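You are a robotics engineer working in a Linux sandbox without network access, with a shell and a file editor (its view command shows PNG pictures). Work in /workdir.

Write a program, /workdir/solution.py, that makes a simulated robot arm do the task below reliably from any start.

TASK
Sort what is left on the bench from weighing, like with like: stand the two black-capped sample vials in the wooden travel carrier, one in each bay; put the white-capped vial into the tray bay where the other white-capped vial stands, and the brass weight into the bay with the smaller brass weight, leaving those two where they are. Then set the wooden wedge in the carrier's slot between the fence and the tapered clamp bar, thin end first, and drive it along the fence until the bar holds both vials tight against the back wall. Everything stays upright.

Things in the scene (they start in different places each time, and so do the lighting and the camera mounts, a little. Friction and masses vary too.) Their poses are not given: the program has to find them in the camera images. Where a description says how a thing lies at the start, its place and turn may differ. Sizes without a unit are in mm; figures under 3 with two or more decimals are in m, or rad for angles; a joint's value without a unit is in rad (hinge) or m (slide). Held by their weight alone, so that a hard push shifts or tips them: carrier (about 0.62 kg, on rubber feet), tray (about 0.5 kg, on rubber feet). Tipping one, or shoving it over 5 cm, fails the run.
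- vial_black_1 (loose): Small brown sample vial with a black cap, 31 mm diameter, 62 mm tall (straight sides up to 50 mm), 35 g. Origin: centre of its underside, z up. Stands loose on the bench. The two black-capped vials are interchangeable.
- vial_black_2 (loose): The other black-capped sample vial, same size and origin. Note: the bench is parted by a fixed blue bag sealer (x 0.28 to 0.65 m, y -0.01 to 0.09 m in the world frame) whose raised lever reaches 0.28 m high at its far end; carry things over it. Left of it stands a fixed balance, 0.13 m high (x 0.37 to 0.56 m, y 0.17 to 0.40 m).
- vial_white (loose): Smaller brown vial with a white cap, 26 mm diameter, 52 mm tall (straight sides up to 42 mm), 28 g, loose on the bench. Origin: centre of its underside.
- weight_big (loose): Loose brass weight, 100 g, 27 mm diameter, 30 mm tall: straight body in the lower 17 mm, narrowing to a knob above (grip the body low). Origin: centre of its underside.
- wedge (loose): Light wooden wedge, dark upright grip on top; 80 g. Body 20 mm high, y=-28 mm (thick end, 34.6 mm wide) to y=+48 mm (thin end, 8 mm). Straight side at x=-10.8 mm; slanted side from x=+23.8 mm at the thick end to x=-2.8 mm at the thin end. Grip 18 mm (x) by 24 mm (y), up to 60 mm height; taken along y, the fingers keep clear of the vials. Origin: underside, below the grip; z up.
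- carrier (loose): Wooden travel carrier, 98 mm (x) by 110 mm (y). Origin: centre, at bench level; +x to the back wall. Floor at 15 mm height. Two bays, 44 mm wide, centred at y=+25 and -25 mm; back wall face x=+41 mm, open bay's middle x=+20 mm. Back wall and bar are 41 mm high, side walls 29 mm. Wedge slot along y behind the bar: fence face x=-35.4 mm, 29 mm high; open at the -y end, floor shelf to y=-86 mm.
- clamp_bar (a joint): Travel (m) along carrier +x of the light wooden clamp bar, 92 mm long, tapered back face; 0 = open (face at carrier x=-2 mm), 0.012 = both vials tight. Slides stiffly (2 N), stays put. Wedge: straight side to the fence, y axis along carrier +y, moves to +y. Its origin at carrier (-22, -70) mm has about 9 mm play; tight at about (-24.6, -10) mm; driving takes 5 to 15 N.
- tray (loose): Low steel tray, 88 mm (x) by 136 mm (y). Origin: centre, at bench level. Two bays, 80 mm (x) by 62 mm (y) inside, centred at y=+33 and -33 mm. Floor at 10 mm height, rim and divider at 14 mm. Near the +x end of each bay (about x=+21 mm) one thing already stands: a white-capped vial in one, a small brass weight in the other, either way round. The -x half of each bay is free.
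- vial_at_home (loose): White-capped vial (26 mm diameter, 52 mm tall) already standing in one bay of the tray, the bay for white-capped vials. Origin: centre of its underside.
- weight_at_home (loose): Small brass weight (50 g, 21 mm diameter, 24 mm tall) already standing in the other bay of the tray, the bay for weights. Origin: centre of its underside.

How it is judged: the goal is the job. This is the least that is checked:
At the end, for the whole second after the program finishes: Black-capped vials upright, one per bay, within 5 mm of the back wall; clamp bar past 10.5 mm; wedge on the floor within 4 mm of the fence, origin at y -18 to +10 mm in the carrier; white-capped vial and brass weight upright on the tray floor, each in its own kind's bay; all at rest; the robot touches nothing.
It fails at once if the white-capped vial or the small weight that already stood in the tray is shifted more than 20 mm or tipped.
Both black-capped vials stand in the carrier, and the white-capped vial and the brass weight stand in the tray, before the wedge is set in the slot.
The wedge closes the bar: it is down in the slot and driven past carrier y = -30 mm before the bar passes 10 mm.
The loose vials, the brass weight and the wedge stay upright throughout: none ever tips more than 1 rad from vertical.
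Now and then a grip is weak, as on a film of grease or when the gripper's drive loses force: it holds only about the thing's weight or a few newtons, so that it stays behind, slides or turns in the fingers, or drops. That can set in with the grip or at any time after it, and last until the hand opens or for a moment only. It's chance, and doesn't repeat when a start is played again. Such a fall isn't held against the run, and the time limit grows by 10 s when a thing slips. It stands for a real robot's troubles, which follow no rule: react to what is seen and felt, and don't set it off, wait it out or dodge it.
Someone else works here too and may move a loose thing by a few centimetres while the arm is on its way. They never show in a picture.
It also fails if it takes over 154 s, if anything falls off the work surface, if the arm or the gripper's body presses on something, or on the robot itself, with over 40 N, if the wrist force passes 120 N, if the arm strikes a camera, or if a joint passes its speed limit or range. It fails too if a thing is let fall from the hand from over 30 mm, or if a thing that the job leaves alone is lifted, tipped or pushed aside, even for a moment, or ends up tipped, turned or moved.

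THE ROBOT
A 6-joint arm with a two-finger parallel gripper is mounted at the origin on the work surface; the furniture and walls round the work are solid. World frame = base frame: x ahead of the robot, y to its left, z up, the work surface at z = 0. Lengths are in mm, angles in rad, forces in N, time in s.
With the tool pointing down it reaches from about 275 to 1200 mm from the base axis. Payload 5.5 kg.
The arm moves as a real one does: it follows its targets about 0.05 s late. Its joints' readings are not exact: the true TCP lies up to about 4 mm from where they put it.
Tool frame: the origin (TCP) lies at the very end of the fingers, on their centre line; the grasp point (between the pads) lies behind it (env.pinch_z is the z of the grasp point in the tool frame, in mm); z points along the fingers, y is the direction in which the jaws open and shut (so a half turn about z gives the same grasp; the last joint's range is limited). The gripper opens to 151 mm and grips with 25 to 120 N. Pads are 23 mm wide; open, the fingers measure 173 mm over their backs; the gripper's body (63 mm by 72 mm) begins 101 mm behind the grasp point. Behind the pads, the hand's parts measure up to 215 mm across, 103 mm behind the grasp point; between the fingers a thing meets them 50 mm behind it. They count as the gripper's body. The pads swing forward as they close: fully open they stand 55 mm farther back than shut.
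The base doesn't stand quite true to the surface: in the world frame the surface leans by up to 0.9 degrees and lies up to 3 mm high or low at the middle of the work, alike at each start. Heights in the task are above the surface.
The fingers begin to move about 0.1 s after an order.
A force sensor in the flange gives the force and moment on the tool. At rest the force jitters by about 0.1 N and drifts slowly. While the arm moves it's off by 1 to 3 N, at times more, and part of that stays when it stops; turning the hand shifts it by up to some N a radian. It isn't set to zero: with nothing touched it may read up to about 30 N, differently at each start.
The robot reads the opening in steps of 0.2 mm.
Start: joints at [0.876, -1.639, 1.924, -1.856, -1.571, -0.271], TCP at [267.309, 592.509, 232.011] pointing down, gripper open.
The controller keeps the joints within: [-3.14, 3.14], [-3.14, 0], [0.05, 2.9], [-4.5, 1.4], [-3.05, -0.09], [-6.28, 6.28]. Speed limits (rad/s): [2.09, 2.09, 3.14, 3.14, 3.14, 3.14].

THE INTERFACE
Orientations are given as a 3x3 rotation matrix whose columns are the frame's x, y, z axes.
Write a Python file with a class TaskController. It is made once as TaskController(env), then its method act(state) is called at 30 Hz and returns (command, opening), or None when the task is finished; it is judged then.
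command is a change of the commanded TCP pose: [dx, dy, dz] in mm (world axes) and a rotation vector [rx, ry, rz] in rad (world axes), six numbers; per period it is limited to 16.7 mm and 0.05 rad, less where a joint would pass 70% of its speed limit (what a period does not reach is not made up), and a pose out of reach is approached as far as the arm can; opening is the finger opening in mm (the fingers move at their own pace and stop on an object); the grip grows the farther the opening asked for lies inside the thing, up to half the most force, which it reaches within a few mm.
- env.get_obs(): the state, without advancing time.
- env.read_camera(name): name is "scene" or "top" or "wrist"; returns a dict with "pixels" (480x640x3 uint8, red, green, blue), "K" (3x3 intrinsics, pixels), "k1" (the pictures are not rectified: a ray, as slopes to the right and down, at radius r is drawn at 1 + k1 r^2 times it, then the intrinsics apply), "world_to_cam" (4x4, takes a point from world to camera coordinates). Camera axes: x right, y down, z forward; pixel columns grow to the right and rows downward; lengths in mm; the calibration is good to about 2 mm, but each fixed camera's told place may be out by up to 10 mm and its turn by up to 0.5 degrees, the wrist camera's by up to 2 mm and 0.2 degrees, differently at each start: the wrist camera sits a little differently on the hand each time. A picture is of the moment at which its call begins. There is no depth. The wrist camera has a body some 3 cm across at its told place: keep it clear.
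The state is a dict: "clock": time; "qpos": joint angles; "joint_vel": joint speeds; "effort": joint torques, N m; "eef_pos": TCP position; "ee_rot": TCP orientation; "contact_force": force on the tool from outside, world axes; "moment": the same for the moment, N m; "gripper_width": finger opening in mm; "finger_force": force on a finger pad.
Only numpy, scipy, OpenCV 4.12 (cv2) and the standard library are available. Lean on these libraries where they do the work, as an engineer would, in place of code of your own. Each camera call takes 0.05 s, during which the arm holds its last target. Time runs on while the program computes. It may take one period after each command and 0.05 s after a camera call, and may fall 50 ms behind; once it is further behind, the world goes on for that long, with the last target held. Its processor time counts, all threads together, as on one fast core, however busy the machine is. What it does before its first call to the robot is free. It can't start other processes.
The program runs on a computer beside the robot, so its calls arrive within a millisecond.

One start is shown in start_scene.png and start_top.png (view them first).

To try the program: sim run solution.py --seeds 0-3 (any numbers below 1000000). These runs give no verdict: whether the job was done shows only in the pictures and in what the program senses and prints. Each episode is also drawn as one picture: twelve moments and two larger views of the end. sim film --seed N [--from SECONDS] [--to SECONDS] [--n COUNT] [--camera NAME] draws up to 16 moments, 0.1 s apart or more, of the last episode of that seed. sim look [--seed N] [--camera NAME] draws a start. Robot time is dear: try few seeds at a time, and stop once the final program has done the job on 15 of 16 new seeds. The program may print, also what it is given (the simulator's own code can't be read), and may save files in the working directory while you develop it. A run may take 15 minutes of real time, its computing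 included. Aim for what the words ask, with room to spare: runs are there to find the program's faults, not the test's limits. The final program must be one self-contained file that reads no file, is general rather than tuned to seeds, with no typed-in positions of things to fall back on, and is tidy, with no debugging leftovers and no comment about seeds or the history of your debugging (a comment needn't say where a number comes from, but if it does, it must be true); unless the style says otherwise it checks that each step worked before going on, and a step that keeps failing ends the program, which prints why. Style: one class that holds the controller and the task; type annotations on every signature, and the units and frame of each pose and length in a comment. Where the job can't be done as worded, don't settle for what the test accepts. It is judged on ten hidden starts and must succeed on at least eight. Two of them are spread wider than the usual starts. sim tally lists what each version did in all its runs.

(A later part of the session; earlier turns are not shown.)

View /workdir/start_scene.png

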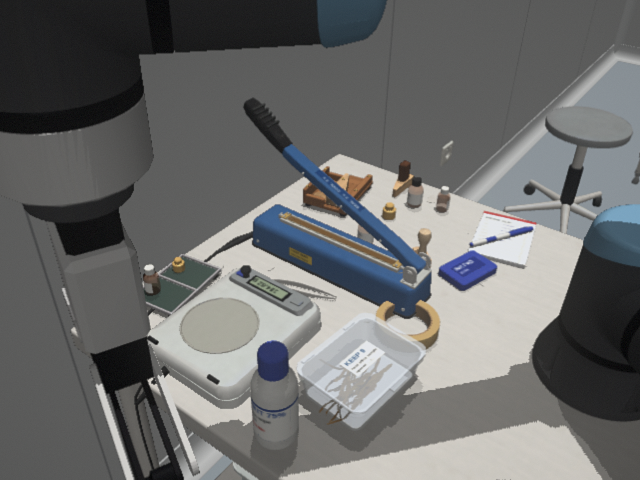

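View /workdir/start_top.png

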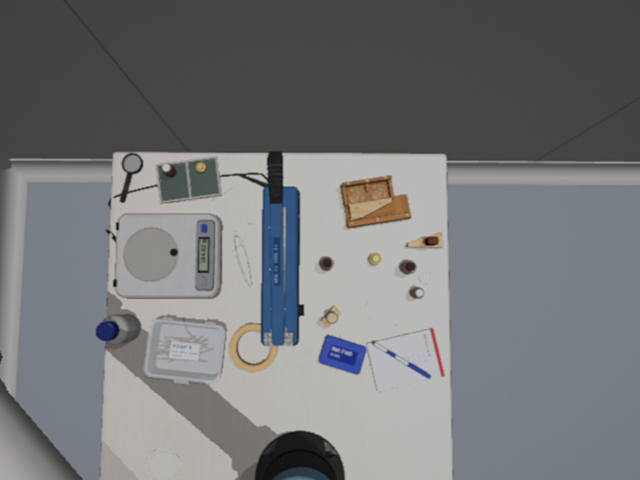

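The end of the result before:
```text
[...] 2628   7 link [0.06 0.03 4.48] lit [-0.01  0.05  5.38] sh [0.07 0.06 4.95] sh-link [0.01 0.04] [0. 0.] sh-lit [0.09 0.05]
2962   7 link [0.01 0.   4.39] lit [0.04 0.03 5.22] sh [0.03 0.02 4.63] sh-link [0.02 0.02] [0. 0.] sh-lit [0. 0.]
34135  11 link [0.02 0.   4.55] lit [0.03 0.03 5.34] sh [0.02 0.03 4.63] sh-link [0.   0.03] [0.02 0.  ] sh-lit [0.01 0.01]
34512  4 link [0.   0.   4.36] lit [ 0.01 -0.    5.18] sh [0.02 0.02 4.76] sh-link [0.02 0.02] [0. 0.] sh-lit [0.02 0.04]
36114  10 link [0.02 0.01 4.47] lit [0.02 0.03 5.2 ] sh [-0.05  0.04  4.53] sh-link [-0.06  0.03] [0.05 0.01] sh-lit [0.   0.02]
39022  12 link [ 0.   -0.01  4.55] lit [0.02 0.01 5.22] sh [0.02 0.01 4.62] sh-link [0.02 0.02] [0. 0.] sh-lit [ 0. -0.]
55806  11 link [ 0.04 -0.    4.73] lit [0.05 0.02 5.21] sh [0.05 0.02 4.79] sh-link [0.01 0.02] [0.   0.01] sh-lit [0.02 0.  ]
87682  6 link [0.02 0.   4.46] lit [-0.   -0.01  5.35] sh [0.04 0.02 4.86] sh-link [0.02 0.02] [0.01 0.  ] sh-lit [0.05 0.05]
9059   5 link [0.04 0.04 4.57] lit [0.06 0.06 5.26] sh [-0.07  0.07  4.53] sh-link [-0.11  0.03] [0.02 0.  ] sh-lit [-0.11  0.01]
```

```bash
cd /workdir/dev; python3 - <<'E'
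from ed import *
block('vis','        sample = colour[:230:4','        density = {}','''        links = np.vstack([colour[365:390, column:column + 30].reshape(-1, 3) for column in (205, 405)])
        colour = colour[:350]
        scene = colour[:230:4, ::4, 2]
        colour -= np.r_[np.median(links[:, :2], axis=0) + BENCH_TINT, np.percentile(scene, 92)].astype(np.float32)
''')
sub('vis','shot["pixels"][:350].astype','shot["pixels"][:390].astype')
sub('vis','np.zeros(red.shape, np.uint8)','np.zeros(colour.shape[:2], np.uint8)')
sub('vis','''        links =''','''        # The hand's grey links, always in the same two patches, show the colour of the light.
        links =''')
sub('head','''    "black": ((0.0''','''    "burnt": ((-0.03, -0.02, 0.0), (0.05, 0.05, 0.15)),  # overexposed bench
    "black": ((0.0''')
sub('head','''# The materials that a part''','''BENCH_TINT = (0.015, 0.023)  # ln R/G and ln G/B of the bench, less those of the hand's grey links
# The materials that a part''')
sub('head','"label": ("glass", "bench")','"label": ("glass", "bench", "burnt")')
sub('head','("white", "bench", "black")','("white", "burnt", "bench", "black")')
sub('vis','own -= {"bench", "white"}','own -= {"bench", "burnt", "white"}')
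sub('vis','np.sum(odds[pixels] > -1.0)','np.sum(odds[pixels] > -0.3)')
E
sh mk.sh; cd ..; cat > dev/reg.py <<'E'
from rv import *
import collections
from multiprocessing import Pool
def one(f):
    l=pickle.load(open(f,'rb')); c=ctl(l); out=[]; V=[view(c,l,i) for i in range(5)]; t=time.process_time(); s=f[7:-4].ljust(6)
    rec=[]; of=c._fit
    for n in c.kinds:
        p=c._detect(n,V)
        if p is None: s+=f' {n}:MISSING'; continue
        c.poses[n]=p
        ref=[q for i,nm,p0,q,m,h in l['fits'] if c.kinds[nm]==c.kinds[n] and m>.6 and l['shots'][i]['st']['clock']>10 and nm!=h]
        e=min([np.linalg.norm((q-p)[:2,3]) for q in ref],default=-1)
        m=max(c._fit(n,p,v)[1] for v in V if c._in_clear_sight(n,p,v,.5))
        s+=f' {n[:7]}:{m:.2f}/{e:.0f}'
    s+=f' t{time.process_time()-t:.1f}'
    V={}
    for i,nm,p0,p,m,h in l['fits']:
        if i<5: continue
        if nm in FLOORS and m>.8: c.poses[nm]=p
        if m<.5 or np.linalg.norm((p-p0)[:3,3])>4: continue
        if i not in V: V={i:view(c,l,i)}
        c.held=h; c.handled=set(c.kinds); keep=c.poses; c.poses={k:keep[k] for k in FLOORS}
        if nm in FLOORS: c.poses=keep; continue
        q,m2=c._fit(nm,p0,V[i]); out.append((f,i,nm,c._container_under(p[:3,3]),h==nm,m,m2,np.linalg.norm((q-p)[:3,3]),q)); c.poses=keep
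    return s,out
if __name__=='__main__':
    R=Pool(4).map(one,sorted(glob.glob('data/r_*'))); A=[]
    for s,o in R: print(s); A+=o
    G=collections.defaultdict(list)
    for a in A: G[(a[2].strip(' 12'),str(a[3]),a[4])].append(a[5:8])
    for k in sorted(G): x=np.array(G[k]); print(k,len(x),'old',np.percentile(x[:,0],[0,10,50]),'new',np.percentile(x[:,1],[0,10,50]),'d',x[:,2].max().round(1))
    ims=[]
    for a in sorted(A,key=lambda a:a[6])[:24]:
        l=pickle.load(open(a[0],'rb')); c=ctl(l); im=overlay(c,a[2],a[8],view(c,l,a[1]),230); cv2.putText(im,f'{a[0][7:-4]} {a[1]} {a[6]:.2f}',(2,224),0,.55,(0,0,255),2); ims.append(im)
    cv2.imwrite('m.png',tile(ims,8))
E
python3 dev/reg.py
```

View /workdir/m.png

```text
13963  carrier:0.94/1 tray:0.97/0 home vi:0.84/0 home we:0.96/0 wedge:0.89/0 black v:0.79/2 black v:0.80/1 weight:0.92/1 white v:0.85/0 t0.8
20230  carrier:0.96/1 tray:0.99/1 home vi:0.88/1 home we:0.96/1 wedge:0.85/1 black v:0.92/1 black v:0.92/0 weight:0.93/0 white v:0.91/1 t0.9
25950  carrier:0.96/1 tray:0.85/1 home vi:0.86/1 home we:0.99/1 wedge:0.95/0 black v:0.91/1 black v:0.83/1 weight:0.96/1 white v:0.85/1 t1.0
2628   carrier:0.89/1 tray:0.87/0 home vi:0.86/2 home we:0.94/1 wedge:0.76/2 black v:0.89/16 black v:0.89/0 weight:0.94/1 white v:0.88/370 t0.9
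2962   carrier:0.97/1 tray:0.86/1 home vi:0.89/1 home we:0.99/2 wedge:0.86/1 black v:0.90/19 black v:0.92/1 weight:0.97/1 white v:0.89/0 t0.9
34135  carrier:0.97/1 tray:0.98/1 home vi:0.87/1 home we:0.97/1 wedge:0.93/1 black v:0.89/2 black v:0.88/1 weight:0.97/0 white v:0.92/1 t0.9
34512  carrier:0.96/1 tray:0.85/1 home vi:0.86/1 home we:0.99/2 wedge:0.87/1 black v:0.93/1 black v:0.84/1 weight:0.95/1 white v:0.91/0 t0.8
36114  carrier:0.98/1 tray:0.99/1 home vial:MISSING home we:0.97/1 wedge:0.58/1 black v:0.91/20 black v:0.73/1 weight:0.86/1 white v:0.91/1 t0.9
39022  carrier:0.97/1 tray:0.86/1 home vi:0.89/1 home we:0.99/1 wedge:0.83/1 black v:0.93/1 black v:0.88/2 weight:0.96/1 white v:0.84/1 t0.9
55806  carrier:0.97/0 tray:0.86/1 home vi:0.84/1 home we:0.99/1 wedge:0.87/1 black v:0.88/1 black v:0.86/1 weight:0.97/0 white v:0.87/0 t0.9
87682  carrier:0.96/1 tray:0.85/1 home vi:0.86/0 home we:0.97/2 wedge:0.90/1 black v:0.91/1 black v:0.90/1 weight:0.89/1 white v:0.84/0 t0.9
9059   carrier:0.99/1 tray:0.98/-1 home vi:0.81/3 home we:0.95/-1 wedge:0.77/-1 black v:0.89/1 black v:0.88/1 weight:0.95/0 white v:0.82/1 t0.9
('black vial', 'None', False) 105 old [0.61 0.88 0.93] new [0.71 0.85 0.92] d 0.6
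('black vial', 'None', True) 25 old [0.85 0.94 0.97] new [0.91 0.95 0.97] d 0.5
('black vial', 'carrier', False) 77 old [0.61 0.77 0.83] new [0.49 0.79 0.84] d 7.1
('black vial', 'carrier', True) 11 old [0.52 0.54 0.73] new [0.38 0.45 0.61] d 1.6
('home vial', 'tray', False) 49 old [0.71 0.83 0.87] new [0.64 0.75 0.83] d 0.7
('home weight', 'tray', False) 49 old [0.79 0.87 0.99] new [0.75 0.76 0.96] d 0.3
('wedge', 'None', False) 68 old [0.72 0.81 0.9 ] new [0.57 0.79 0.87] d 0.4
('wedge', 'None', True) 11 old [0.91 0.91 0.93] new [0.88 0.9  0.91] d 0.5
('wedge', 'carrier', False) 9 old [0.72 0.76 0.84] new [0.65 0.71 0.76] d 1.0
('wedge', 'carrier', True) 10 old [0.88 0.91 0.93] new [0.87 0.9  0.92] d 0.6
('weight', 'None', False) 67 old [0.73 0.93 0.97] new [0.72 0.87 0.96] d 0.8
('weight', 'None', True) 11 old [0.94 0.94 0.98] new [0.91 0.96 0.98] d 0.2
('weight', 'tray', False) 37 old [0.79 0.88 0.99] new [0.73 0.74 0.97] d 0.2
('weight', 'tray', True) 11 old [0.98 0.98 0.99] new [0.96 0.97 0.98] d 0.2
('white vial', 'None', False) 72 old [0.78 0.85 0.91] new [0.   0.75 0.87] d 75.1
('white vial', 'None', True) 10 old [0.95 0.96 0.97] new [0.95 0.96 0.97] d 0.4
('white vial', 'tray', False) 12 old [0.81 0.83 0.91] new [0.69 0.75 0.87] d 0.2
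('white vial', 'tray', True) 10 old [0.88 0.89 0.92] new [0.85 0.88 0.91] d 0.9
```

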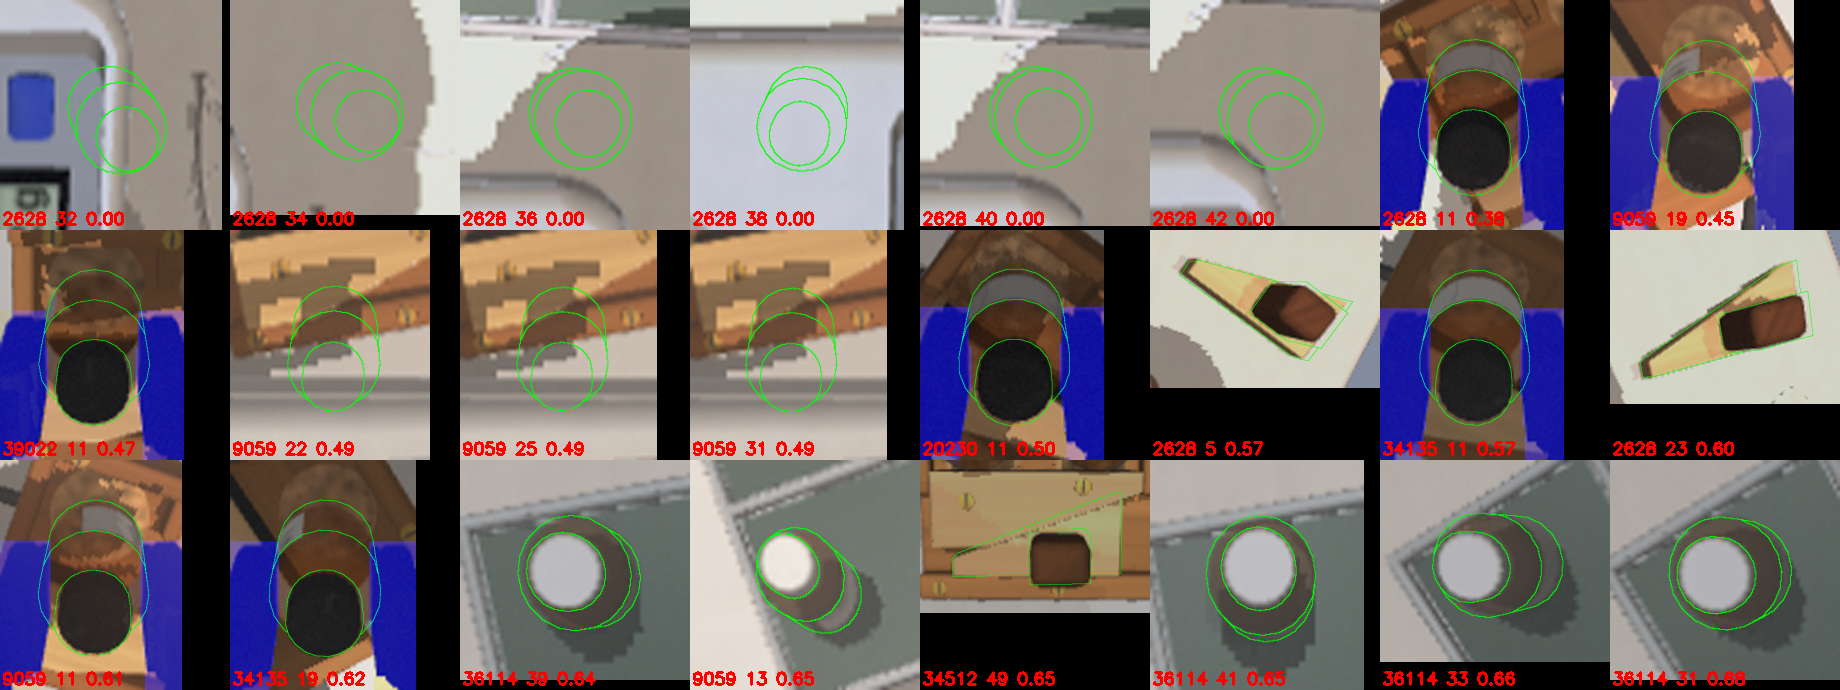

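```bash
cd /workdir; cat > dev/t.py <<'E'
from rv import *
import cls
cls.pal.update(burnt=(230,255,230),tinted=(90,60,90))
ims=[]
for tag,i in (('36114',3),('36114',4),('36114',2),('2628',4),('9059',4),('87682',4)):
    l=L(tag); c=ctl(l); v=view(c,l,i); ims+=[v['px'][:350,80:560,::-1],cls.cmap(v)[:,80:560]]
cv2.imwrite('m.png',tile(ims,4))
E
python3 dev/t.py
```

View /workdir/m.png

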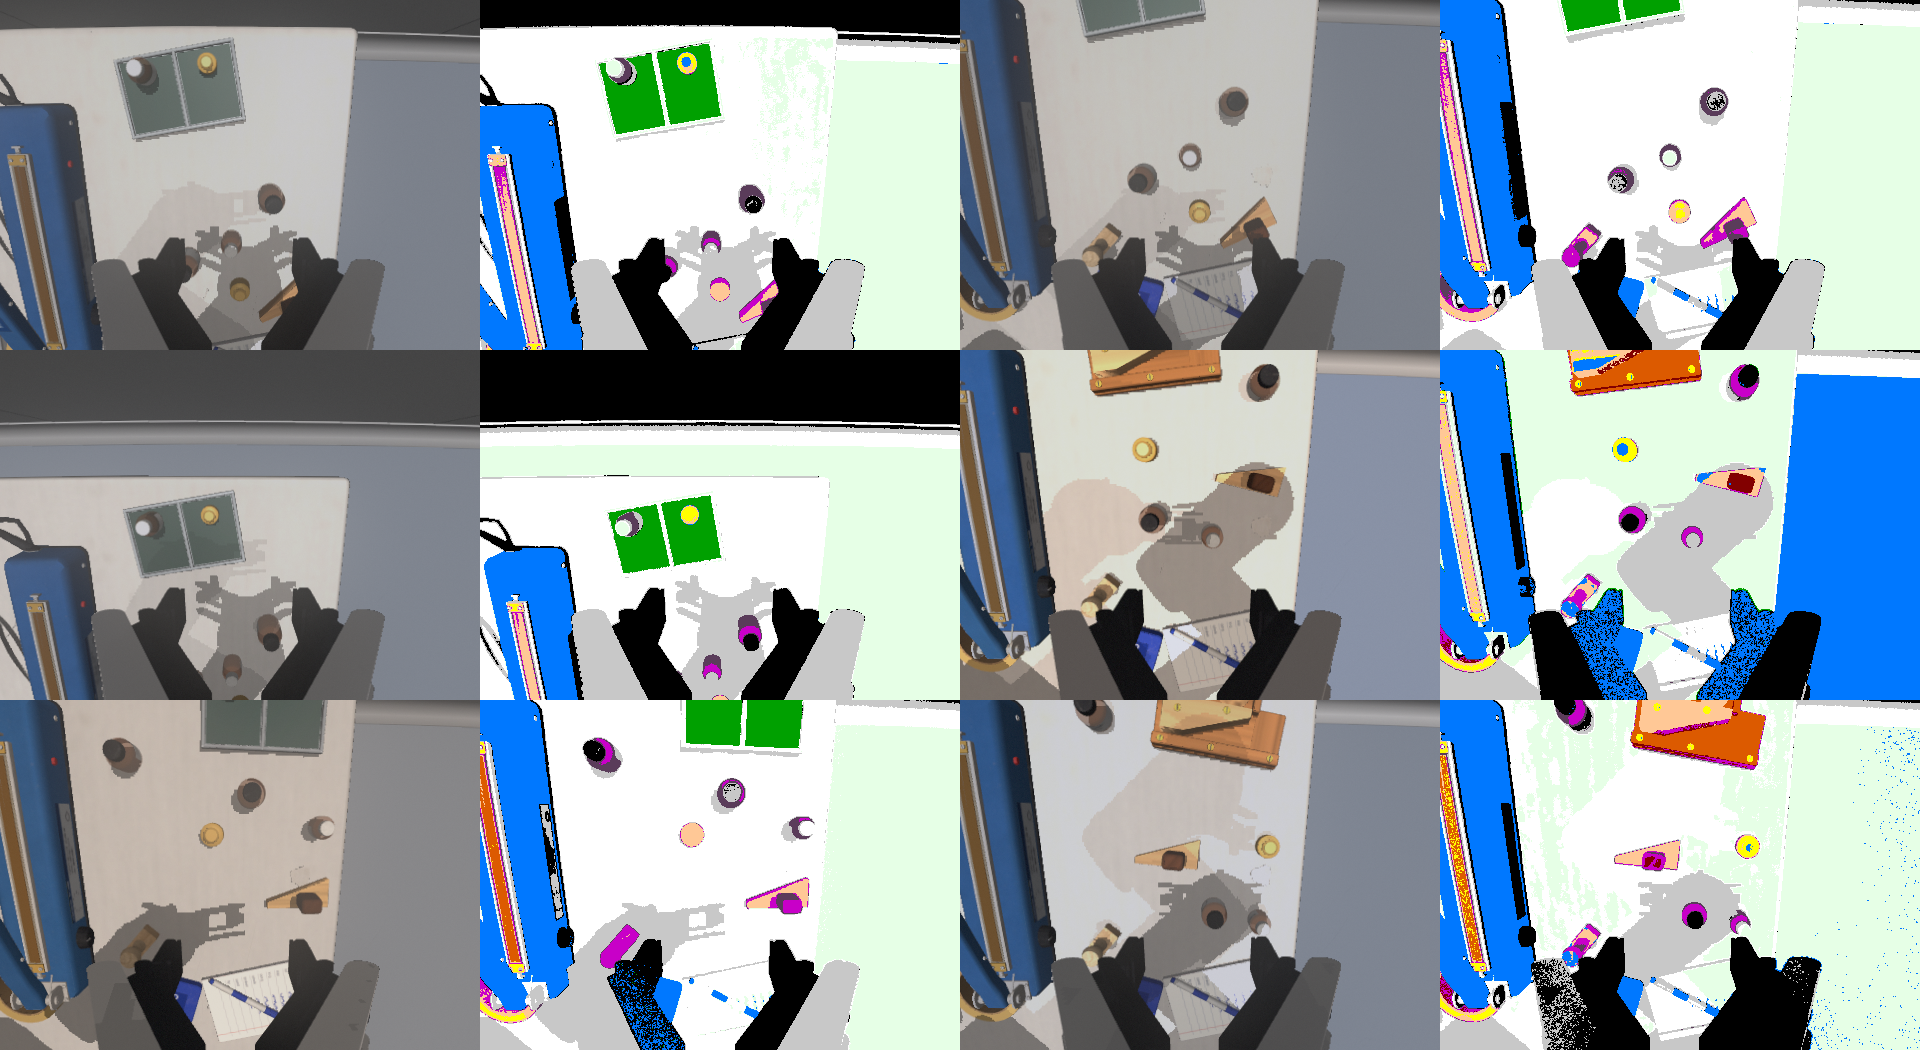

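```bash
cd /workdir/dev; python3 - <<'E'
from ed import *
block('head','# Each material\'s colour','ODD_COLOUR','''# Each material's colour relative to the lit bench: mean (ln R/G, ln G/B, ln brightness), then its
# spread in saturation, hue and brightness.
MATERIALS = {
    "bench": ((0.0, 0.0, -0.25), (0.025, 0.025, 0.4)),
    "burnt": ((-0.03, -0.02, 0.0), (0.05, 0.05, 0.15)),  # overexposed bench
    "black": ((0.0, -0.015, -1.4), (0.04, 0.04, 0.4)),
    "white": ((-0.01, -0.01, -0.05), (0.03, 0.03, 0.25)),
    "murky": ((0.08, 0.04, -1.0), (0.035, 0.03, 0.4)),  # something dark behind a brownish haze
    "glass": ((0.18, 0.125, -0.85), (0.07, 0.035, 0.4)),
    "wood": ((0.33, 0.38, -0.7), (0.09, 0.055, 0.35)),
    "pale": ((0.2, 0.32, -0.35), (0.06, 0.05, 0.4)),
    "grip": ((0.33, 0.265, -1.35), (0.09, 0.045, 0.35)),
    "brass": ((0.16, 0.51, -0.4), (0.08, 0.06, 0.4)),
    "shine": ((0.02, 0.33, -0.12), (0.1, 0.06, 0.15)),  # overexposed brass or pale wood
    "mat": ((-0.145, 0.03, -0.85), (0.05, 0.035, 0.4)),
}
# The materials that a part may look like, since haze washes colours out and shadow darkens them.
LOOKS = {
    "black": ("black", "bench"),
    "cap": ("black", "murky", "bench"),
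    "white": ("white", "burnt", "bench", "black"),
    "glass": ("glass", "grip", "murky"),
    "label": ("glass", "murky", "bench", "burnt"),
    "grip": ("grip", "glass", "murky"),
    "pale": ("pale", "shine"),
    "brass": ("brass", "pale", "shine"),
    "wood": ("wood", "pale", "shine", "grip", "glass"),
}
BENCH_TINT = (0.015, 0.023)  # ln R/G and ln G/B of the bench, less those of the hand's grey links
''')
sub('vis','{"tinted"}','{"murky"}')
block('head','# Each thing that is picked up','LOOSE =','''# Each kind of thing that is picked up (mm, its own frame): its size across the jaws, and the z at
# which the fingertips take it when it stands and when it lies.
GRASPS = {
    "black vial": (31.0, 33.0, 28.0),
    "white vial": (26.0, 22.0, 22.0),
    "weight": (27.0, 5.5, 13.0),
    "wedge": (24.0, 33.0, 41.0),
}
''')
sub('head','''            return [("label", scale * disc(15.5, 0, 33)), ("glass", scale * shoulder),
                    (cap, scale * disc(10, 51, 62))]''','''            return [("glass", scale * disc(15.5, 0, 6)), ("label", scale * disc(15.5, 6, 33)),
                    ("glass", scale * shoulder), (cap, scale * disc(10, 51, 62))]''')
sub('head','''        self.opening = SURVEY''','''        self.lean = 0.0  # commanded lean of the hand from upright, towards the tool's +x side
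        self.opening = SURVEY''')
sub('head','''        self.held: Opt''','''        self.fallen: set[str] = set()  # things that have dropped and not been picked up since
        self.spots = np.zeros((0, 2))  # mm, world x and y: a grid over where the loose things stood
        self.held: Opt''')
sub('head','''        self.grip_width =''','''        self.grip_held_firm = True  # whether the grip has been firm ever since
        self.grip_width =''')
sub('head','''            if state["gripper_width"] < self.opening + 1:  # the fingers have shut on nothing
                self._say(f"the {self.held} has dropped")
''','''            self.grip_held_firm &= state["finger_force"] > FIRM_GRIP
            if state["gripper_width"] < self.opening + 1:  # the fingers have shut on nothing
                self._say(f"the {self.held} has dropped")
                self.fallen.add(self.held)
                self.poses[self.held] = self._at_rest(self.held, self.poses[self.held])
''')
block('head','''    @classmethod
    def _down''','''    @staticmethod
    def _heading''','''    @staticmethod
    def _pitch(angle: float) -> Array:
        """The turn about y that tips z towards +x, as a pose."""
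        pose = np.eye(4)
        pose[:3, :3] = Rotation.from_euler("y", angle).as_matrix()
        return pose

    @classmethod
    def _down(cls, position: Sequence[float], yaw: float, lean: float = 0.0) -> Array:
        """Pose of the tool pointing down with the TCP at a position (mm, world)."""
        return cls._pose(position, yaw) @ cls._pitch(lean) @ np.diag([1.0, -1.0, -1.0, 1.0])

    @staticmethod
    def _stands(pose: Array) -> bool:
        return bool(pose[2, 2] > 0.7)

''')
sub('head','''        return float(np.arctan2(pose[1, 0], pose[0, 0]))''','''        """A pose's yaw, taken from its y axis, which stays level when a thing lies down."""
        return float(np.arctan2(-pose[0, 1], pose[1, 1]))''')
block('head','    def _support_height','''    @staticmethod
    def _make_shapes''','''    def _floor_height(self, point: Array) -> float:
        """World z (mm) of the bench or the container's floor under a point (mm, world)."""
        return self._bench_height(point) + FLOORS.get(self._container_under(point), 0.0)

    def _at_rest(self, name: str, pose: Array) -> Array:
        """The pose nearest to a given one in which a thing stands or lies on what is under it."""
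        point = pose[:3, 3]
        floor = self._bench_height(point) if name in FLOORS else self._floor_height(point)
        rest = self._pose((*point[:2], floor), self._heading(pose))
        if self._stands(pose):
            return rest
        rest[2, 3] += GRASPS[self.kinds[name]][0] / 2
        return rest @ self._pitch(-np.sign(pose[2, 0]) * np.pi / 2)

''')
# vision
sub('vis','''name != self.held and self._carrier_bay(pose[:3, 3]):''','''name != self.held and self._stands(pose) and self._carrier_bay(pose[:3, 3]):''')
sub('vis','''turns = kind in FLOORS or kind == "wedge"''','''turns = kind in FLOORS or kind == "wedge" or not self._stands(pose)''')
block('vis','''                floor = self._support_height''','''        if kind == "black vial" and name in''','''                floor = self._at_rest(name, self._pose(point))[2, 3]
                point = self._unproject(view, centre, floor + middle[2])[0]
                sweep = np.pi if kind == "tray" else 2 * np.pi
                guesses += [self._pose(point, yaw) @ self._pose(np.negative(middle))
                            for yaw in np.arange(yaws) * sweep / yaws]
                if name in self.fallen:
                    point = self._unproject(view, centre, floor + 15)[0]
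                    guesses += [self._at_rest(name, self._pose(point, yaw) @ self._pitch(pitch)
                                              @ self._pose(np.negative(middle)))
                                for pitch in (np.pi / 2, -np.pi / 2)[:2 if kind == "wedge" else 1]
                                for yaw in np.arange(8) * np.pi / 4]
''')
sub('vis','(120, 2500)','(120, 2800)');sub('vis','(80, 2000)','(80, 2200)')
sub('vis','''        if name in FLOORS or not inside.any():''','''        if material not in ("black", "brass") or not inside.any():''')
sub('vis','''"""The share of a thing's image in which its last part's own material is the likeliest."""''','''"""The share of a black cap's or brass knob's image that plainly has that colour; else 0."""''')
block('vis','        for _, index, pose in sorted','    def _in_clear_sight','''        best, best_score = None, 0.0
        for _, index, pose in sorted(found, key=lambda entry: -entry[0])[:8 if name in self.fallen else 4]:
            clear = [view for view in views[index:] if self._in_clear_sight(name, pose, view, 0.97)]
            view = clear[-1] if clear else views[index]
            pose, match = self._fit(name, pose, view)
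            score = self._score(name, pose, match, view)
            if match > GOOD_MATCH and score > best_score and self._may_be(name, pose):
                best, best_score = pose, score
        return best

    def _score(self, name: str, pose: Array, match: float, view: View) -> float:
        """How one sighting of a thing ranks against others."""
        return match * min(1.0, self._visible(name, pose, view) / 0.9) + 0.2 * self._purity(name, pose, view)

''')
sub('vis','''                    seen = self._visible(name, pose, view)
                    found.append((match * min(1.0, seen / 0.9) + 0.2 * self._purity(name, pose, view), index, pose))''','''                    if self._may_be(name, pose):
                        found.append((self._score(name, pose, match, view), index, pose))''')
sub('vis','''        old = self.poses[name].copy()
        old[2, 3] = self._support_height(self.kinds[name], old[:3, 3])
''','''        old = self._at_rest(name, self.poses[name])
''')
sub('vis','if match < SURE_MATCH or not','if match < SURE_MATCH or name in self.fallen or not')
sub('vis','np.linalg.norm(other[:3, 3] - old[:3, 3]) < 80:','(name in self.fallen or np.linalg.norm(other[:3, 3] - old[:3, 3]) < 80):')
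# motion
block('mot','    def _follow','    def _rise','''    def _follow(self, waypoints: Sequence[Array], speed: float, rounding: float) -> Steps:
        """Run through waypoints (world x, y, z of the TCP in mm, yaw, lean) at a speed (mm/s),
        rounding the corners over a time (s)."""
        points = np.vstack([np.r_[self.target[:3, 3], self.yaw, self.lean], *waypoints])
        legs = np.abs(np.diff(points, axis=0))
        times = np.max([np.linalg.norm(legs[:, :3], axis=1) / speed, legs[:, 3] / TURN_SPEED, legs[:, 4] / LEAN_SPEED],
                       axis=0)
        times = np.r_[0, np.cumsum(times + 1e-6)]
        span = 2 * round(rounding / PERIOD / 2) + 1
        clock = np.arange(2 - span, times[-1] / PERIOD + span) * PERIOD
        path = np.column_stack([np.interp(clock, times, column) for column in points.T])
        for _ in range(2):
            path = uniform_filter1d(path, span, axis=0, mode="nearest")
        for *position, self.yaw, self.lean in [*path, points[-1]]:
            yield self._command(self._down(position, self.yaw, self.lean))

    def _line(self, goal: Array, speed: float = 150.0, yaw: Optional[float] = None) -> Steps:
        """A short straight move of the TCP to a goal (mm, world)."""
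        yield from self._follow([np.r_[goal, self.yaw if yaw is None else yaw, self.lean]], speed, 0.13)

''')
sub('head','TRAVEL_MARGIN =','LEAN_SPEED = 0.7  # rad/s\nTRAVEL_MARGIN =')
sub('mot','np.r_[self.target[:3, 3], self.yaw], np.r_[goal, yaw]','np.r_[self.target[:3, 3], self.yaw, 0.0], np.r_[goal, yaw, 0.0]')
sub('mot','max(point[2], cruise), point[3]]','max(point[2], cruise), point[3:]]')
block('mot','    def _job','    def _survey','''    def _job(self) -> Steps:
        yield from self._survey()
        yield from self._probe_bench()
        tries = dict.fromkeys(LOOSE, 0)
        while waiting := [name for name in LOOSE if not self._is_put_away(name)]:
            name = max(waiting, key=lambda thing: min(self._grasp(thing)[2], 6.0))  # hemmed-in things wait
            tries[name] += 1
            if tries[name] > ATTEMPTS:
                raise RuntimeError(f"the {name} could not be put away in {ATTEMPTS} tries")
            yield from self._put_away(name)
        yield from self._clamp()
        self._say("everything is put away and the vials are clamped")

''')
sub('mot','''        for view in views:
            self._map_clutter(view)
''','''        for view in views:
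            self._map_clutter(view)
        loose = np.array([self.poses[name][:2, 3] for name in (*LOOSE, "wedge")])
        self.spots = np.mgrid[0:1:11j, 0:1:11j].reshape(2, -1).T * np.ptp(loose, axis=0) + loose.min(axis=0)
''')
block('mot','''        for name, pose in self.poses.items():
            if name != self.held:
                pose[2, 3]''','        self.opening = 0.0','''        for name in self.poses:
            if name != self.held:
                self.poses[name] = self._at_rest(name, self.poses[name])

    def _free_spot(self, enough: float, sweep: float = 0.0) -> Array:
        """A central place on the bench (mm, world x and y) with enough room (mm) round it, or else the
        most. `sweep` (mm) extends the place to the robot's right."""
        obstacles = self._obstacles()

        def merit(spot: Array) -> float:
            x, y = (obstacles[:, :2] - spot).T
            room = np.min(np.hypot(x, y - np.clip(y, -sweep, 0)))
            return min(room, enough) - 0.05 * np.linalg.norm(spot - self.spots.mean(axis=0))

        return max((spot for spot in self.spots if not self._container_under(np.r_[spot, 0])), key=merit)

    def _probe_bench(self) -> Steps:
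        """Touch the bench with the shut fingers at a free spot among the loose things."""
        spot = self._free_spot(60.0)
        yaw, _ = self._choose_yaw(np.r_[spot, 0.0], 0.0, [])
''')
sub('mot','self._travel(np.r_[spot, 80.0], self.yaw)','self._travel(np.r_[spot, 80.0], yaw)')
block('mot','        size, _, height = GRASPS[self.kinds[name]]\n        pose = self.poses[name]','        return tcp, *self','''        size, standing, lying = GRASPS[self.kinds[name]]
        pose = self.poses[name]
        if self._stands(pose):
            tcp = pose[:3, 3] + (0, 0, standing - self._pad_setback(size))
        else:
            tcp = self._apply(pose, (0, 0, lying)) - (0, 0, size / 2 - 3)
        yaws = self._heading(pose) + np.array([0, np.pi]) if name == "wedge" or not self._stands(pose) else None
''')
sub('mot','''        for stop in sorted(SURVEY_STOPS, key''','''        if name in self.handled:
            self.fallen.add(name)
        for stop in sorted(SURVEY_STOPS + SEARCH_STOPS, key''')
sub('head','\n# Fixed obstacles','SEARCH_STOPS = ((400, 200, 240), (300, -190, 220))  # further ones, for a thing that is lost\n\n# Fixed obstacles')
block('mot','    def _reach','    def _slip','''    def _reach(self, name: str) -> Steps:
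        """Bring the open fingers down round a thing, watching that it stays put. True if they are there."""
        self.opening = GRASPS[self.kinds[name]][0] + GRASP_PLAY
        tcp, yaw, _ = self._grasp(name)
        if name not in (yield from self._inspect(tcp, yaw)):
            yield from self._search(name)
            return False
        tcp, yaw, room = self._grasp(name)
        above, planned = self._floor_height(tcp) + HOVER_HEIGHT, self.poses[name]
        yield from self._travel(np.r_[tcp[:2], above], yaw)
        pose, match = self._fit(name, planned, self._look())
        if match < GOOD_MATCH or np.linalg.norm(pose[:3, 3] - planned[:3, 3]) > 5:
            self._say(f"the {name} has been moved")
            return False
        self.poses[name] = pose
        tcp = self._apply(pose @ np.linalg.inv(planned), tcp)
        yield from self._line(np.r_[tcp[:2], above], yaw=yaw + self._heading(pose @ np.linalg.inv(planned)))
        blocked = yield from self._lower(tcp[2], 60.0 if room > 4 and self._stands(pose) else 20.0, 7.0)
        yield from self._wait(0.1)
        if blocked and self.target[2, 3] < tcp[2] + 4:  # the fingertips met the floor
            yield from self._rise(self.target[2, 3] + 2.5)
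            return True
        seen, match = self._fit(name, pose, self._look())
        if blocked or match < GOOD_MATCH or np.linalg.norm(seen[:3, 3] - pose[:3, 3]) > 5:
            self._say(f"the fingers did not get round the {name}")
            yield from self._rise(above)
            return False
        return True

    def _close_on(self, name: str, look: bool = True) -> Steps:
        """Grip the thing between the fingers and, if asked, see how it sits. True if it is held."""
        size = GRASPS[self.kinds[name]][0]
        yield from self._fingers(size - 12)
        self.grip_width = self.state["gripper_width"]
        pose, match = self._fit(name, self.poses[name], self._look()) if look else (self.poses[name], 1.0)
        self.handled.add(name)
        if not size - 6.5 < self.grip_width < size + 1 or match < GOOD_MATCH:  # the pads give by about 4 mm
            self._say(f"no proper grip on the {name}")
            return False
        self.held, self.in_hand = name, np.linalg.inv(self._tool()) @ pose
        self.taken_at, self.grip_held_firm = pose[:3, 3].copy(), True
        return True

''')
sub('head','LOOK_HEIGHT =','HOVER_HEIGHT = 78.0  # mm of the TCP above the floor a thing stands on, which clears the tallest\nLOOK_HEIGHT =')
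block('mot','    def _let_go','    def _goal','''    def _let_go(self, name: str) -> Steps:
        """Open the fingers a little and draw them up clear of a thing."""
        self.held = None
        self.poses[name] = self._at_rest(name, self.poses[name])
        yield from self._fingers(GRASPS[self.kinds[name]][0] + RELEASE_PLAY)
        yield from self._rise(self._floor_height(self.target[:3, 3]) + HOVER_HEIGHT)

    def _pick(self, name: str) -> Steps:
        """Take a thing and lift it a little to try the grip. True if it is held firmly and upright."""
        if not (yield from self._reach(name)):
            return False
        if (yield from self._close_on(name)):
            low = self.target[2, 3]
            yield from self._rise(low + 12.0, 60.0)
            yield from self._settle()
            if self._slip(self._look()) > SLIP_LIMIT or not self.grip_held_firm:
                self._say(f"the grip on the {name} is weak")
                yield from self._lower(low, 20.0, 4.0)
            elif self._stands(self.poses[name]):
                self.fallen.discard(name)
                return True
            else:
                yield from self._stand_up(name)
                return False
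        yield from self._let_go(name)
        return False

    def _touch_down(self, height: float, doubt: float) -> Steps:
        """Lower the held thing until it bears on something, which is expected with the TCP at a world
        height (mm), or up to `doubt` (mm) higher. Gives by how much (mm) it was higher."""
        if not (yield from self._lower(height + doubt, 50.0, 6.0)):
            yield from self._lower(height - 9.0 * bool(self.held), 12.0, 4.0)
        yield from self._ease(4.0)
        return self.state["eef_pos"][2] - height

    def _park(self, spot: Array, yaw: float) -> Steps:
        """Rest the held thing on the bench at a place (mm, world x and y), with the hand at a yaw."""
        corners = np.vstack([part for _, part in self.shapes[self.kinds[self.held]]])
        height = self._bench_height(spot) + self._apply(self.in_hand, corners)[:, 2].max()
        yield from self._travel(np.r_[spot, height + HOVER_HEIGHT], yaw)
        yield from self._touch_down(height, 20.0)

    def _stand_up(self, name: str) -> Steps:
        """Lay the held, lying thing down with its top to the robot's right, take it with the hand
        leaning that way, tip it upright by leaning the hand the other way, and stand it on the bench."""
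        self._say(f"standing the {name} up")
        size, _, lying = GRASPS[self.kinds[name]]
        side = np.sign(self.in_hand[0, 2])  # 1 if its top points along tool +x
        spot = self._free_spot(85.0, sweep=110.0)
        floor = self._bench_height(spot)
        yield from self._park(spot, -side * np.pi / 2)
        if self.held:
            self.held = None
            yield from self._fingers(size + RELEASE_PLAY)
            yield from self._follow([np.r_[spot, floor + 11.5, self.yaw, side * np.pi / 4]], 100.0, 0.25)
            if (yield from self._close_on(name, look=False)):
                high = np.r_[spot, floor + LOOK_HEIGHT]
                yield from self._rise(floor + 40.0, 80.0)
                yield from self._follow([np.r_[high, self.yaw, 0.0], np.r_[high, -self.yaw, 0.0],
                                         np.r_[spot, floor + lying + 30, -self.yaw, -self.lean]], 150.0, 0.25)
                yield from self._settle()
                yield from self._touch_down(floor + lying, 15.0)
        yield from self._let_go(name)
        yield from self._follow([np.r_[spot, floor + LOOK_HEIGHT, self.yaw, 0.0]], 150.0, 0.25)

''')
sub('mot','''        size, _, height = GRASPS[self.kinds[name]]
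        yaws = None''','''        size, height, _ = GRASPS[self.kinds[name]]
        yaws = None''')
sub('mot','''            if slip > SLIP_LIMIT:
                self._say(f"the {name} has moved in the hand {slip}")
''','')
block('mot','            if not (yield from self._lower(tcp[2] + 9.0','    def _drive','''            doubt = min(9.0 + 4 * slip, 22.0)  # mm; a thing that slides down shifts its image by a quarter of that
            gap = yield from self._touch_down(tcp[2], doubt if self.grip_held_firm else 22.0)
            if gap < doubt:
                if self.held and self.grip_held_firm and slip < SLIP_LIMIT and abs(gap) < 8.0:
                    weights = np.r_[tcp[:2] - self.taken_at[:2], 0.0]
                    self._note_touch(weights, weights @ self.bench + gap)
                return bool(self.held)
            self._say(f"the {name} met something above its place and is put aside for a fresh grip")
            yield from self._rise(above)
            if self.held:
                spot = self._free_spot(70.0)
                yield from self._park(spot, self._choose_yaw(np.r_[spot, height], size + RELEASE_PLAY, [])[0])
            return False
        raise RuntimeError(f"the {container} is not seen to stay in one place")

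    def _is_put_away(self, name: str) -> bool:
        """Whether a thing, as last seen, stands in its bay."""
        container, goal = self._goal(name)
        miss = self._apply(np.linalg.inv(goal), self.poses[name][:3, 3])[:2]  # mm, container's axes
        return bool(name not in self.unseen and self._stands(self.poses[name])
                    and np.all(np.abs(miss) < (8.0 if container == "carrier" else (10.0, 16.0))))

    def _put_away(self, name: str) -> Steps:
        """One try at moving a thing to its bay, ending with a look at where it is."""
        if (yield from self._pick(name)):
            yield from self._set_down(name)
            yield from self._let_go(name)
            if name not in (yield from self._inspect(self.poses[name][:3, 3], self.yaw)):
                yield from self._search(name)
            if self._is_put_away(name):
                self._say(f"the {name} stands in its bay")

''')
sub('mot','name not in self.unseen and self._stands(self.poses[name])','self._stands(self.poses[name])')
sub('mot','''        return float(pose[1, 3]) if in_slot else''','''        return float(pose[1, 3]) if in_slot and self._stands(pose) else''')
block('mot','''            if self._wedge_depth() > -np.inf:''',None,'''            if self._wedge_depth() > -np.inf:
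                if not (yield from self._reach("wedge")):
                    continue
                ready = yield from self._close_on("wedge")
            elif (yield from self._pick("wedge")):
                ready = yield from self._set_down("wedge")
            else:
                continue
            if ready:
                yield from self._drive(press)
                press = 22.0
            yield from self._let_go("wedge")
            if not ready:
                continue
            seen = yield from self._inspect(self.poses["carrier"][:3, 3], self.yaw)
            if seen >= {"carrier", "wedge"} and self._wedge_depth() > WEDGE_TIGHT[1] - 2.5:
                for name in LOOSE:
                    if not self._is_put_away(name):
                        raise RuntimeError(f"the wedge is home, but the {name} is out of its place")
                return
            self._say("the wedge is not home yet")
        raise RuntimeError(f"the wedge could not be driven home in {ATTEMPTS} tries")
''')
sub('mot','''        for attempt in range(ATTEMPTS):
            if self._wedge''','''        press = 15.0  # N
        for _ in range(ATTEMPTS):
            if self._wedge''')
sub('head','ATTEMPTS = 6','ATTEMPTS = 8')
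sub('log','''            _pk.dump''','''            if 'wedge' in s.poses: print({n:np.round(s._local('carrier' if n[0]=='b' or n=='wedge' else 'tray', s.poses[n][:3,3])[:2],1).tolist() for n in s.poses if n not in FLOORS})
            _pk.dump''')
E
grep -n _support_height *.py | grep -v -E "core|run.py"; sh mk.sh; cd ..; cat >> dev/reg.py <<'E'
E
python3 - <<'E'
s=open('/workdir/dev/reg.py').read()
s=s.replace("        c.poses[n]=p\n        ref","        c.poses[n]=p\n        ref").replace("    s+=f' t{","""    core.GOOD_MATCH=0.05; s+='\\n      decoys:'
    for n,k in (('weight','weight'),('white vial','white vial'),('wedge','wedge'),('black vial 1','black vial')):
        c.kinds['x']=k; keep=dict(c.poses)
        for o in {'black vial':['white vial','weight'],'weight':['white vial'],'wedge':['weight','white vial','black vial 1','black vial 2']}.get(k,[]): c.poses.pop(o,None)
        p=c._detect('x',V)
        if p is not None:
            vs=[v for v in V if c._in_clear_sight('x',p,v,.5)]; v=vs[-1]; q,m=c._fit('x',p,v); P=keep[n]; vv=[v for v in V if c._in_clear_sight(n,P,v,.97)] or [V[-1]]
            s+=f" {k}:{c._score('x',q,m,v):.2f}@{p[0,3]:.0f},{p[1,3]:.0f} vs {c._score(n,P,c._fit(n,P,vv[-1])[1],vv[-1]):.2f}"
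        c.poses=keep; del c.kinds['x']
    core.GOOD_MATCH=.5
    s+=f' t{""")
s=s.replace("if m<.5 or np","if m<.5 or ('2628' in f and nm=='white vial') or np")
open('/workdir/dev/reg.py','w').write(s)
E
python3 dev/reg.py
```

```text
13963  carrier:0.98/0 tray:0.97/0 home vi:0.81/0 home we:0.99/0 wedge:0.90/1 black v:0.79/2 black v:0.77/1 weight:0.93/1 white v:0.88/0
      decoys: weight:0.71@557,-119 vs 1.12 black vial:0.23@432,-178 vs 0.94 t1.4
20230  carrier:0.97/0 tray:0.99/1 home vi:0.89/1 home we:0.97/1 wedge:0.86/1 black v:0.90/1 black v:0.89/0 weight:0.95/1 white v:0.84/1
      decoys: black vial:0.46@471,-71 vs 1.00 t1.6
25950  carrier:0.97/1 tray:0.85/1 home vi:0.89/0 home we:1.00/1 wedge:0.95/0 black v:0.88/1 black v:0.84/1 weight:0.98/1 white v:0.81/1
      decoys: weight:0.41@440,196 vs 1.18 black vial:0.58@358,-242 vs 1.03 t1.8
2628   carrier:0.97/0 tray:0.87/0 home vi:0.83/2 home we:0.99/1 wedge:0.91/2 black v:0.88/0 black v:0.85/16 weight:0.98/1 white v:0.87/369
      decoys: weight:0.63@475,-234 vs 1.06 black vial:0.55@406,-207 vs 0.96 t1.5
2962   carrier:0.97/1 tray:0.86/1 home vi:0.89/1 home we:0.99/1 wedge:0.87/1 black v:0.88/19 black v:0.85/1 weight:0.99/1 white v:0.86/0
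      decoys: black vial:0.51@430,-154 vs 1.01 t1.6
34135  carrier:0.97/0 tray:0.98/1 home vi:0.87/1 home we:1.00/1 wedge:0.94/1 black v:0.88/1 black v:0.83/2 weight:0.99/0 white v:0.90/1
      decoys: white vial:0.20@683,242 vs 0.89 black vial:0.58@394,-167 vs 1.03 t1.6
34512  carrier:0.96/1 tray:0.85/1 home vi:0.87/1 home we:1.00/2 wedge:0.88/0 black v:0.82/1 black v:0.86/1 weight:0.96/1 white v:0.84/1
      decoys: black vial:0.20@378,-255 vs 0.97 t1.2
36114  carrier:0.98/1 tray:0.99/1 home vi:0.76/1 home we:0.98/1 wedge:0.76/0 black v:0.87/21 black v:0.78/1 weight:0.89/1 white v:0.86/0
      decoys: weight:0.17@342,-235 vs 0.94 white vial:0.13@691,265 vs 0.80 wedge:0.63@347,-229 vs 0.74 black vial:0.40@442,-179 vs 0.89 t1.8
39022  carrier:0.97/1 tray:0.86/1 home vi:0.89/1 home we:1.00/1 wedge:0.83/1 black v:0.86/1 black v:0.91/1 weight:0.98/1 white v:0.86/1
      decoys: black vial:0.54@417,-101 vs 1.01 t1.4
55806  carrier:0.97/0 tray:0.86/1 home vi:0.84/1 home we:0.99/1 wedge:0.88/1 black v:0.82/1 black v:0.81/1 weight:0.98/0 white v:0.82/0
      decoys: weight:0.63@534,-225 vs 1.18 black vial:0.52@404,-151 vs 0.97 t1.4
87682  carrier:0.96/1 tray:0.85/1 home vi:0.88/0 home we:0.98/2 wedge:0.89/1 black v:0.86/1 black v:0.85/1 weight:0.93/1 white v:0.80/1
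      decoys: weight:0.66@445,-178 vs 1.03 white vial:0.16@539,-203 vs 0.77 black vial:0.33@359,-266 vs 0.99 t1.6
9059   carrier:0.99/1 tray:0.98/-1 home vi:0.83/3 home we:0.97/-1 wedge:0.82/-1 black v:0.84/1 black v:0.89/1 weight:0.98/0 white v:0.80/1
      decoys: weight:0.00@426,199 vs 1.01 white vial:0.55@573,224 vs 0.79 black vial:0.52@477,-288 vs 0.99 t1.6
('black vial', 'None', False) 105 old [0.61 0.88 0.93] new [0.81 0.84 0.88] d 1.2
('black vial', 'None', True) 25 old [0.85 0.94 0.97] new [0.85 0.88 0.91] d 1.3
('black vial', 'carrier', False) 77 old [0.61 0.77 0.83] new [0.45 0.79 0.84] d 7.4
('black vial', 'carrier', True) 11 old [0.52 0.54 0.73] new [0.39 0.49 0.65] d 1.4
('home vial', 'tray', False) 49 old [0.71 0.83 0.87] new [0.76 0.78 0.85] d 0.5
('home weight', 'tray', False) 49 old [0.79 0.87 0.99] new [0.95 0.96 0.99] d 0.3
('wedge', 'None', False) 68 old [0.72 0.81 0.9 ] new [0.76 0.81 0.87] d 0.7
('wedge', 'None', True) 11 old [0.91 0.91 0.93] new [0.87 0.9  0.9 ] d 0.5
('wedge', 'carrier', False) 9 old [0.72 0.76 0.84] new [0.68 0.71 0.76] d 0.8
('wedge', 'carrier', True) 10 old [0.88 0.91 0.93] new [0.88 0.9  0.93] d 0.6
('weight', 'None', False) 67 old [0.73 0.93 0.97] new [0.72 0.9  0.98] d 1.0
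('weight', 'None', True) 11 old [0.94 0.94 0.98] new [0.91 0.96 0.98] d 0.3
('weight', 'tray', False) 37 old [0.79 0.88 0.99] new [0.96 0.96 0.99] d 0.4
('weight', 'tray', True) 11 old [0.98 0.98 0.99] new [0.96 0.97 0.98] d 0.3
('white vial', 'None', False) 66 old [0.78 0.85 0.91] new [0.78 0.82 0.86] d 0.8
('white vial', 'None', True) 10 old [0.95 0.96 0.97] new [0.87 0.87 0.9 ] d 0.9
('white vial', 'tray', False) 12 old [0.81 0.83 0.91] new [0.72 0.84 0.89] d 0.3
('white vial', 'tray', True) 10 old [0.88 0.89 0.92] new [0.8  0.85 0.87] d 0.9
```

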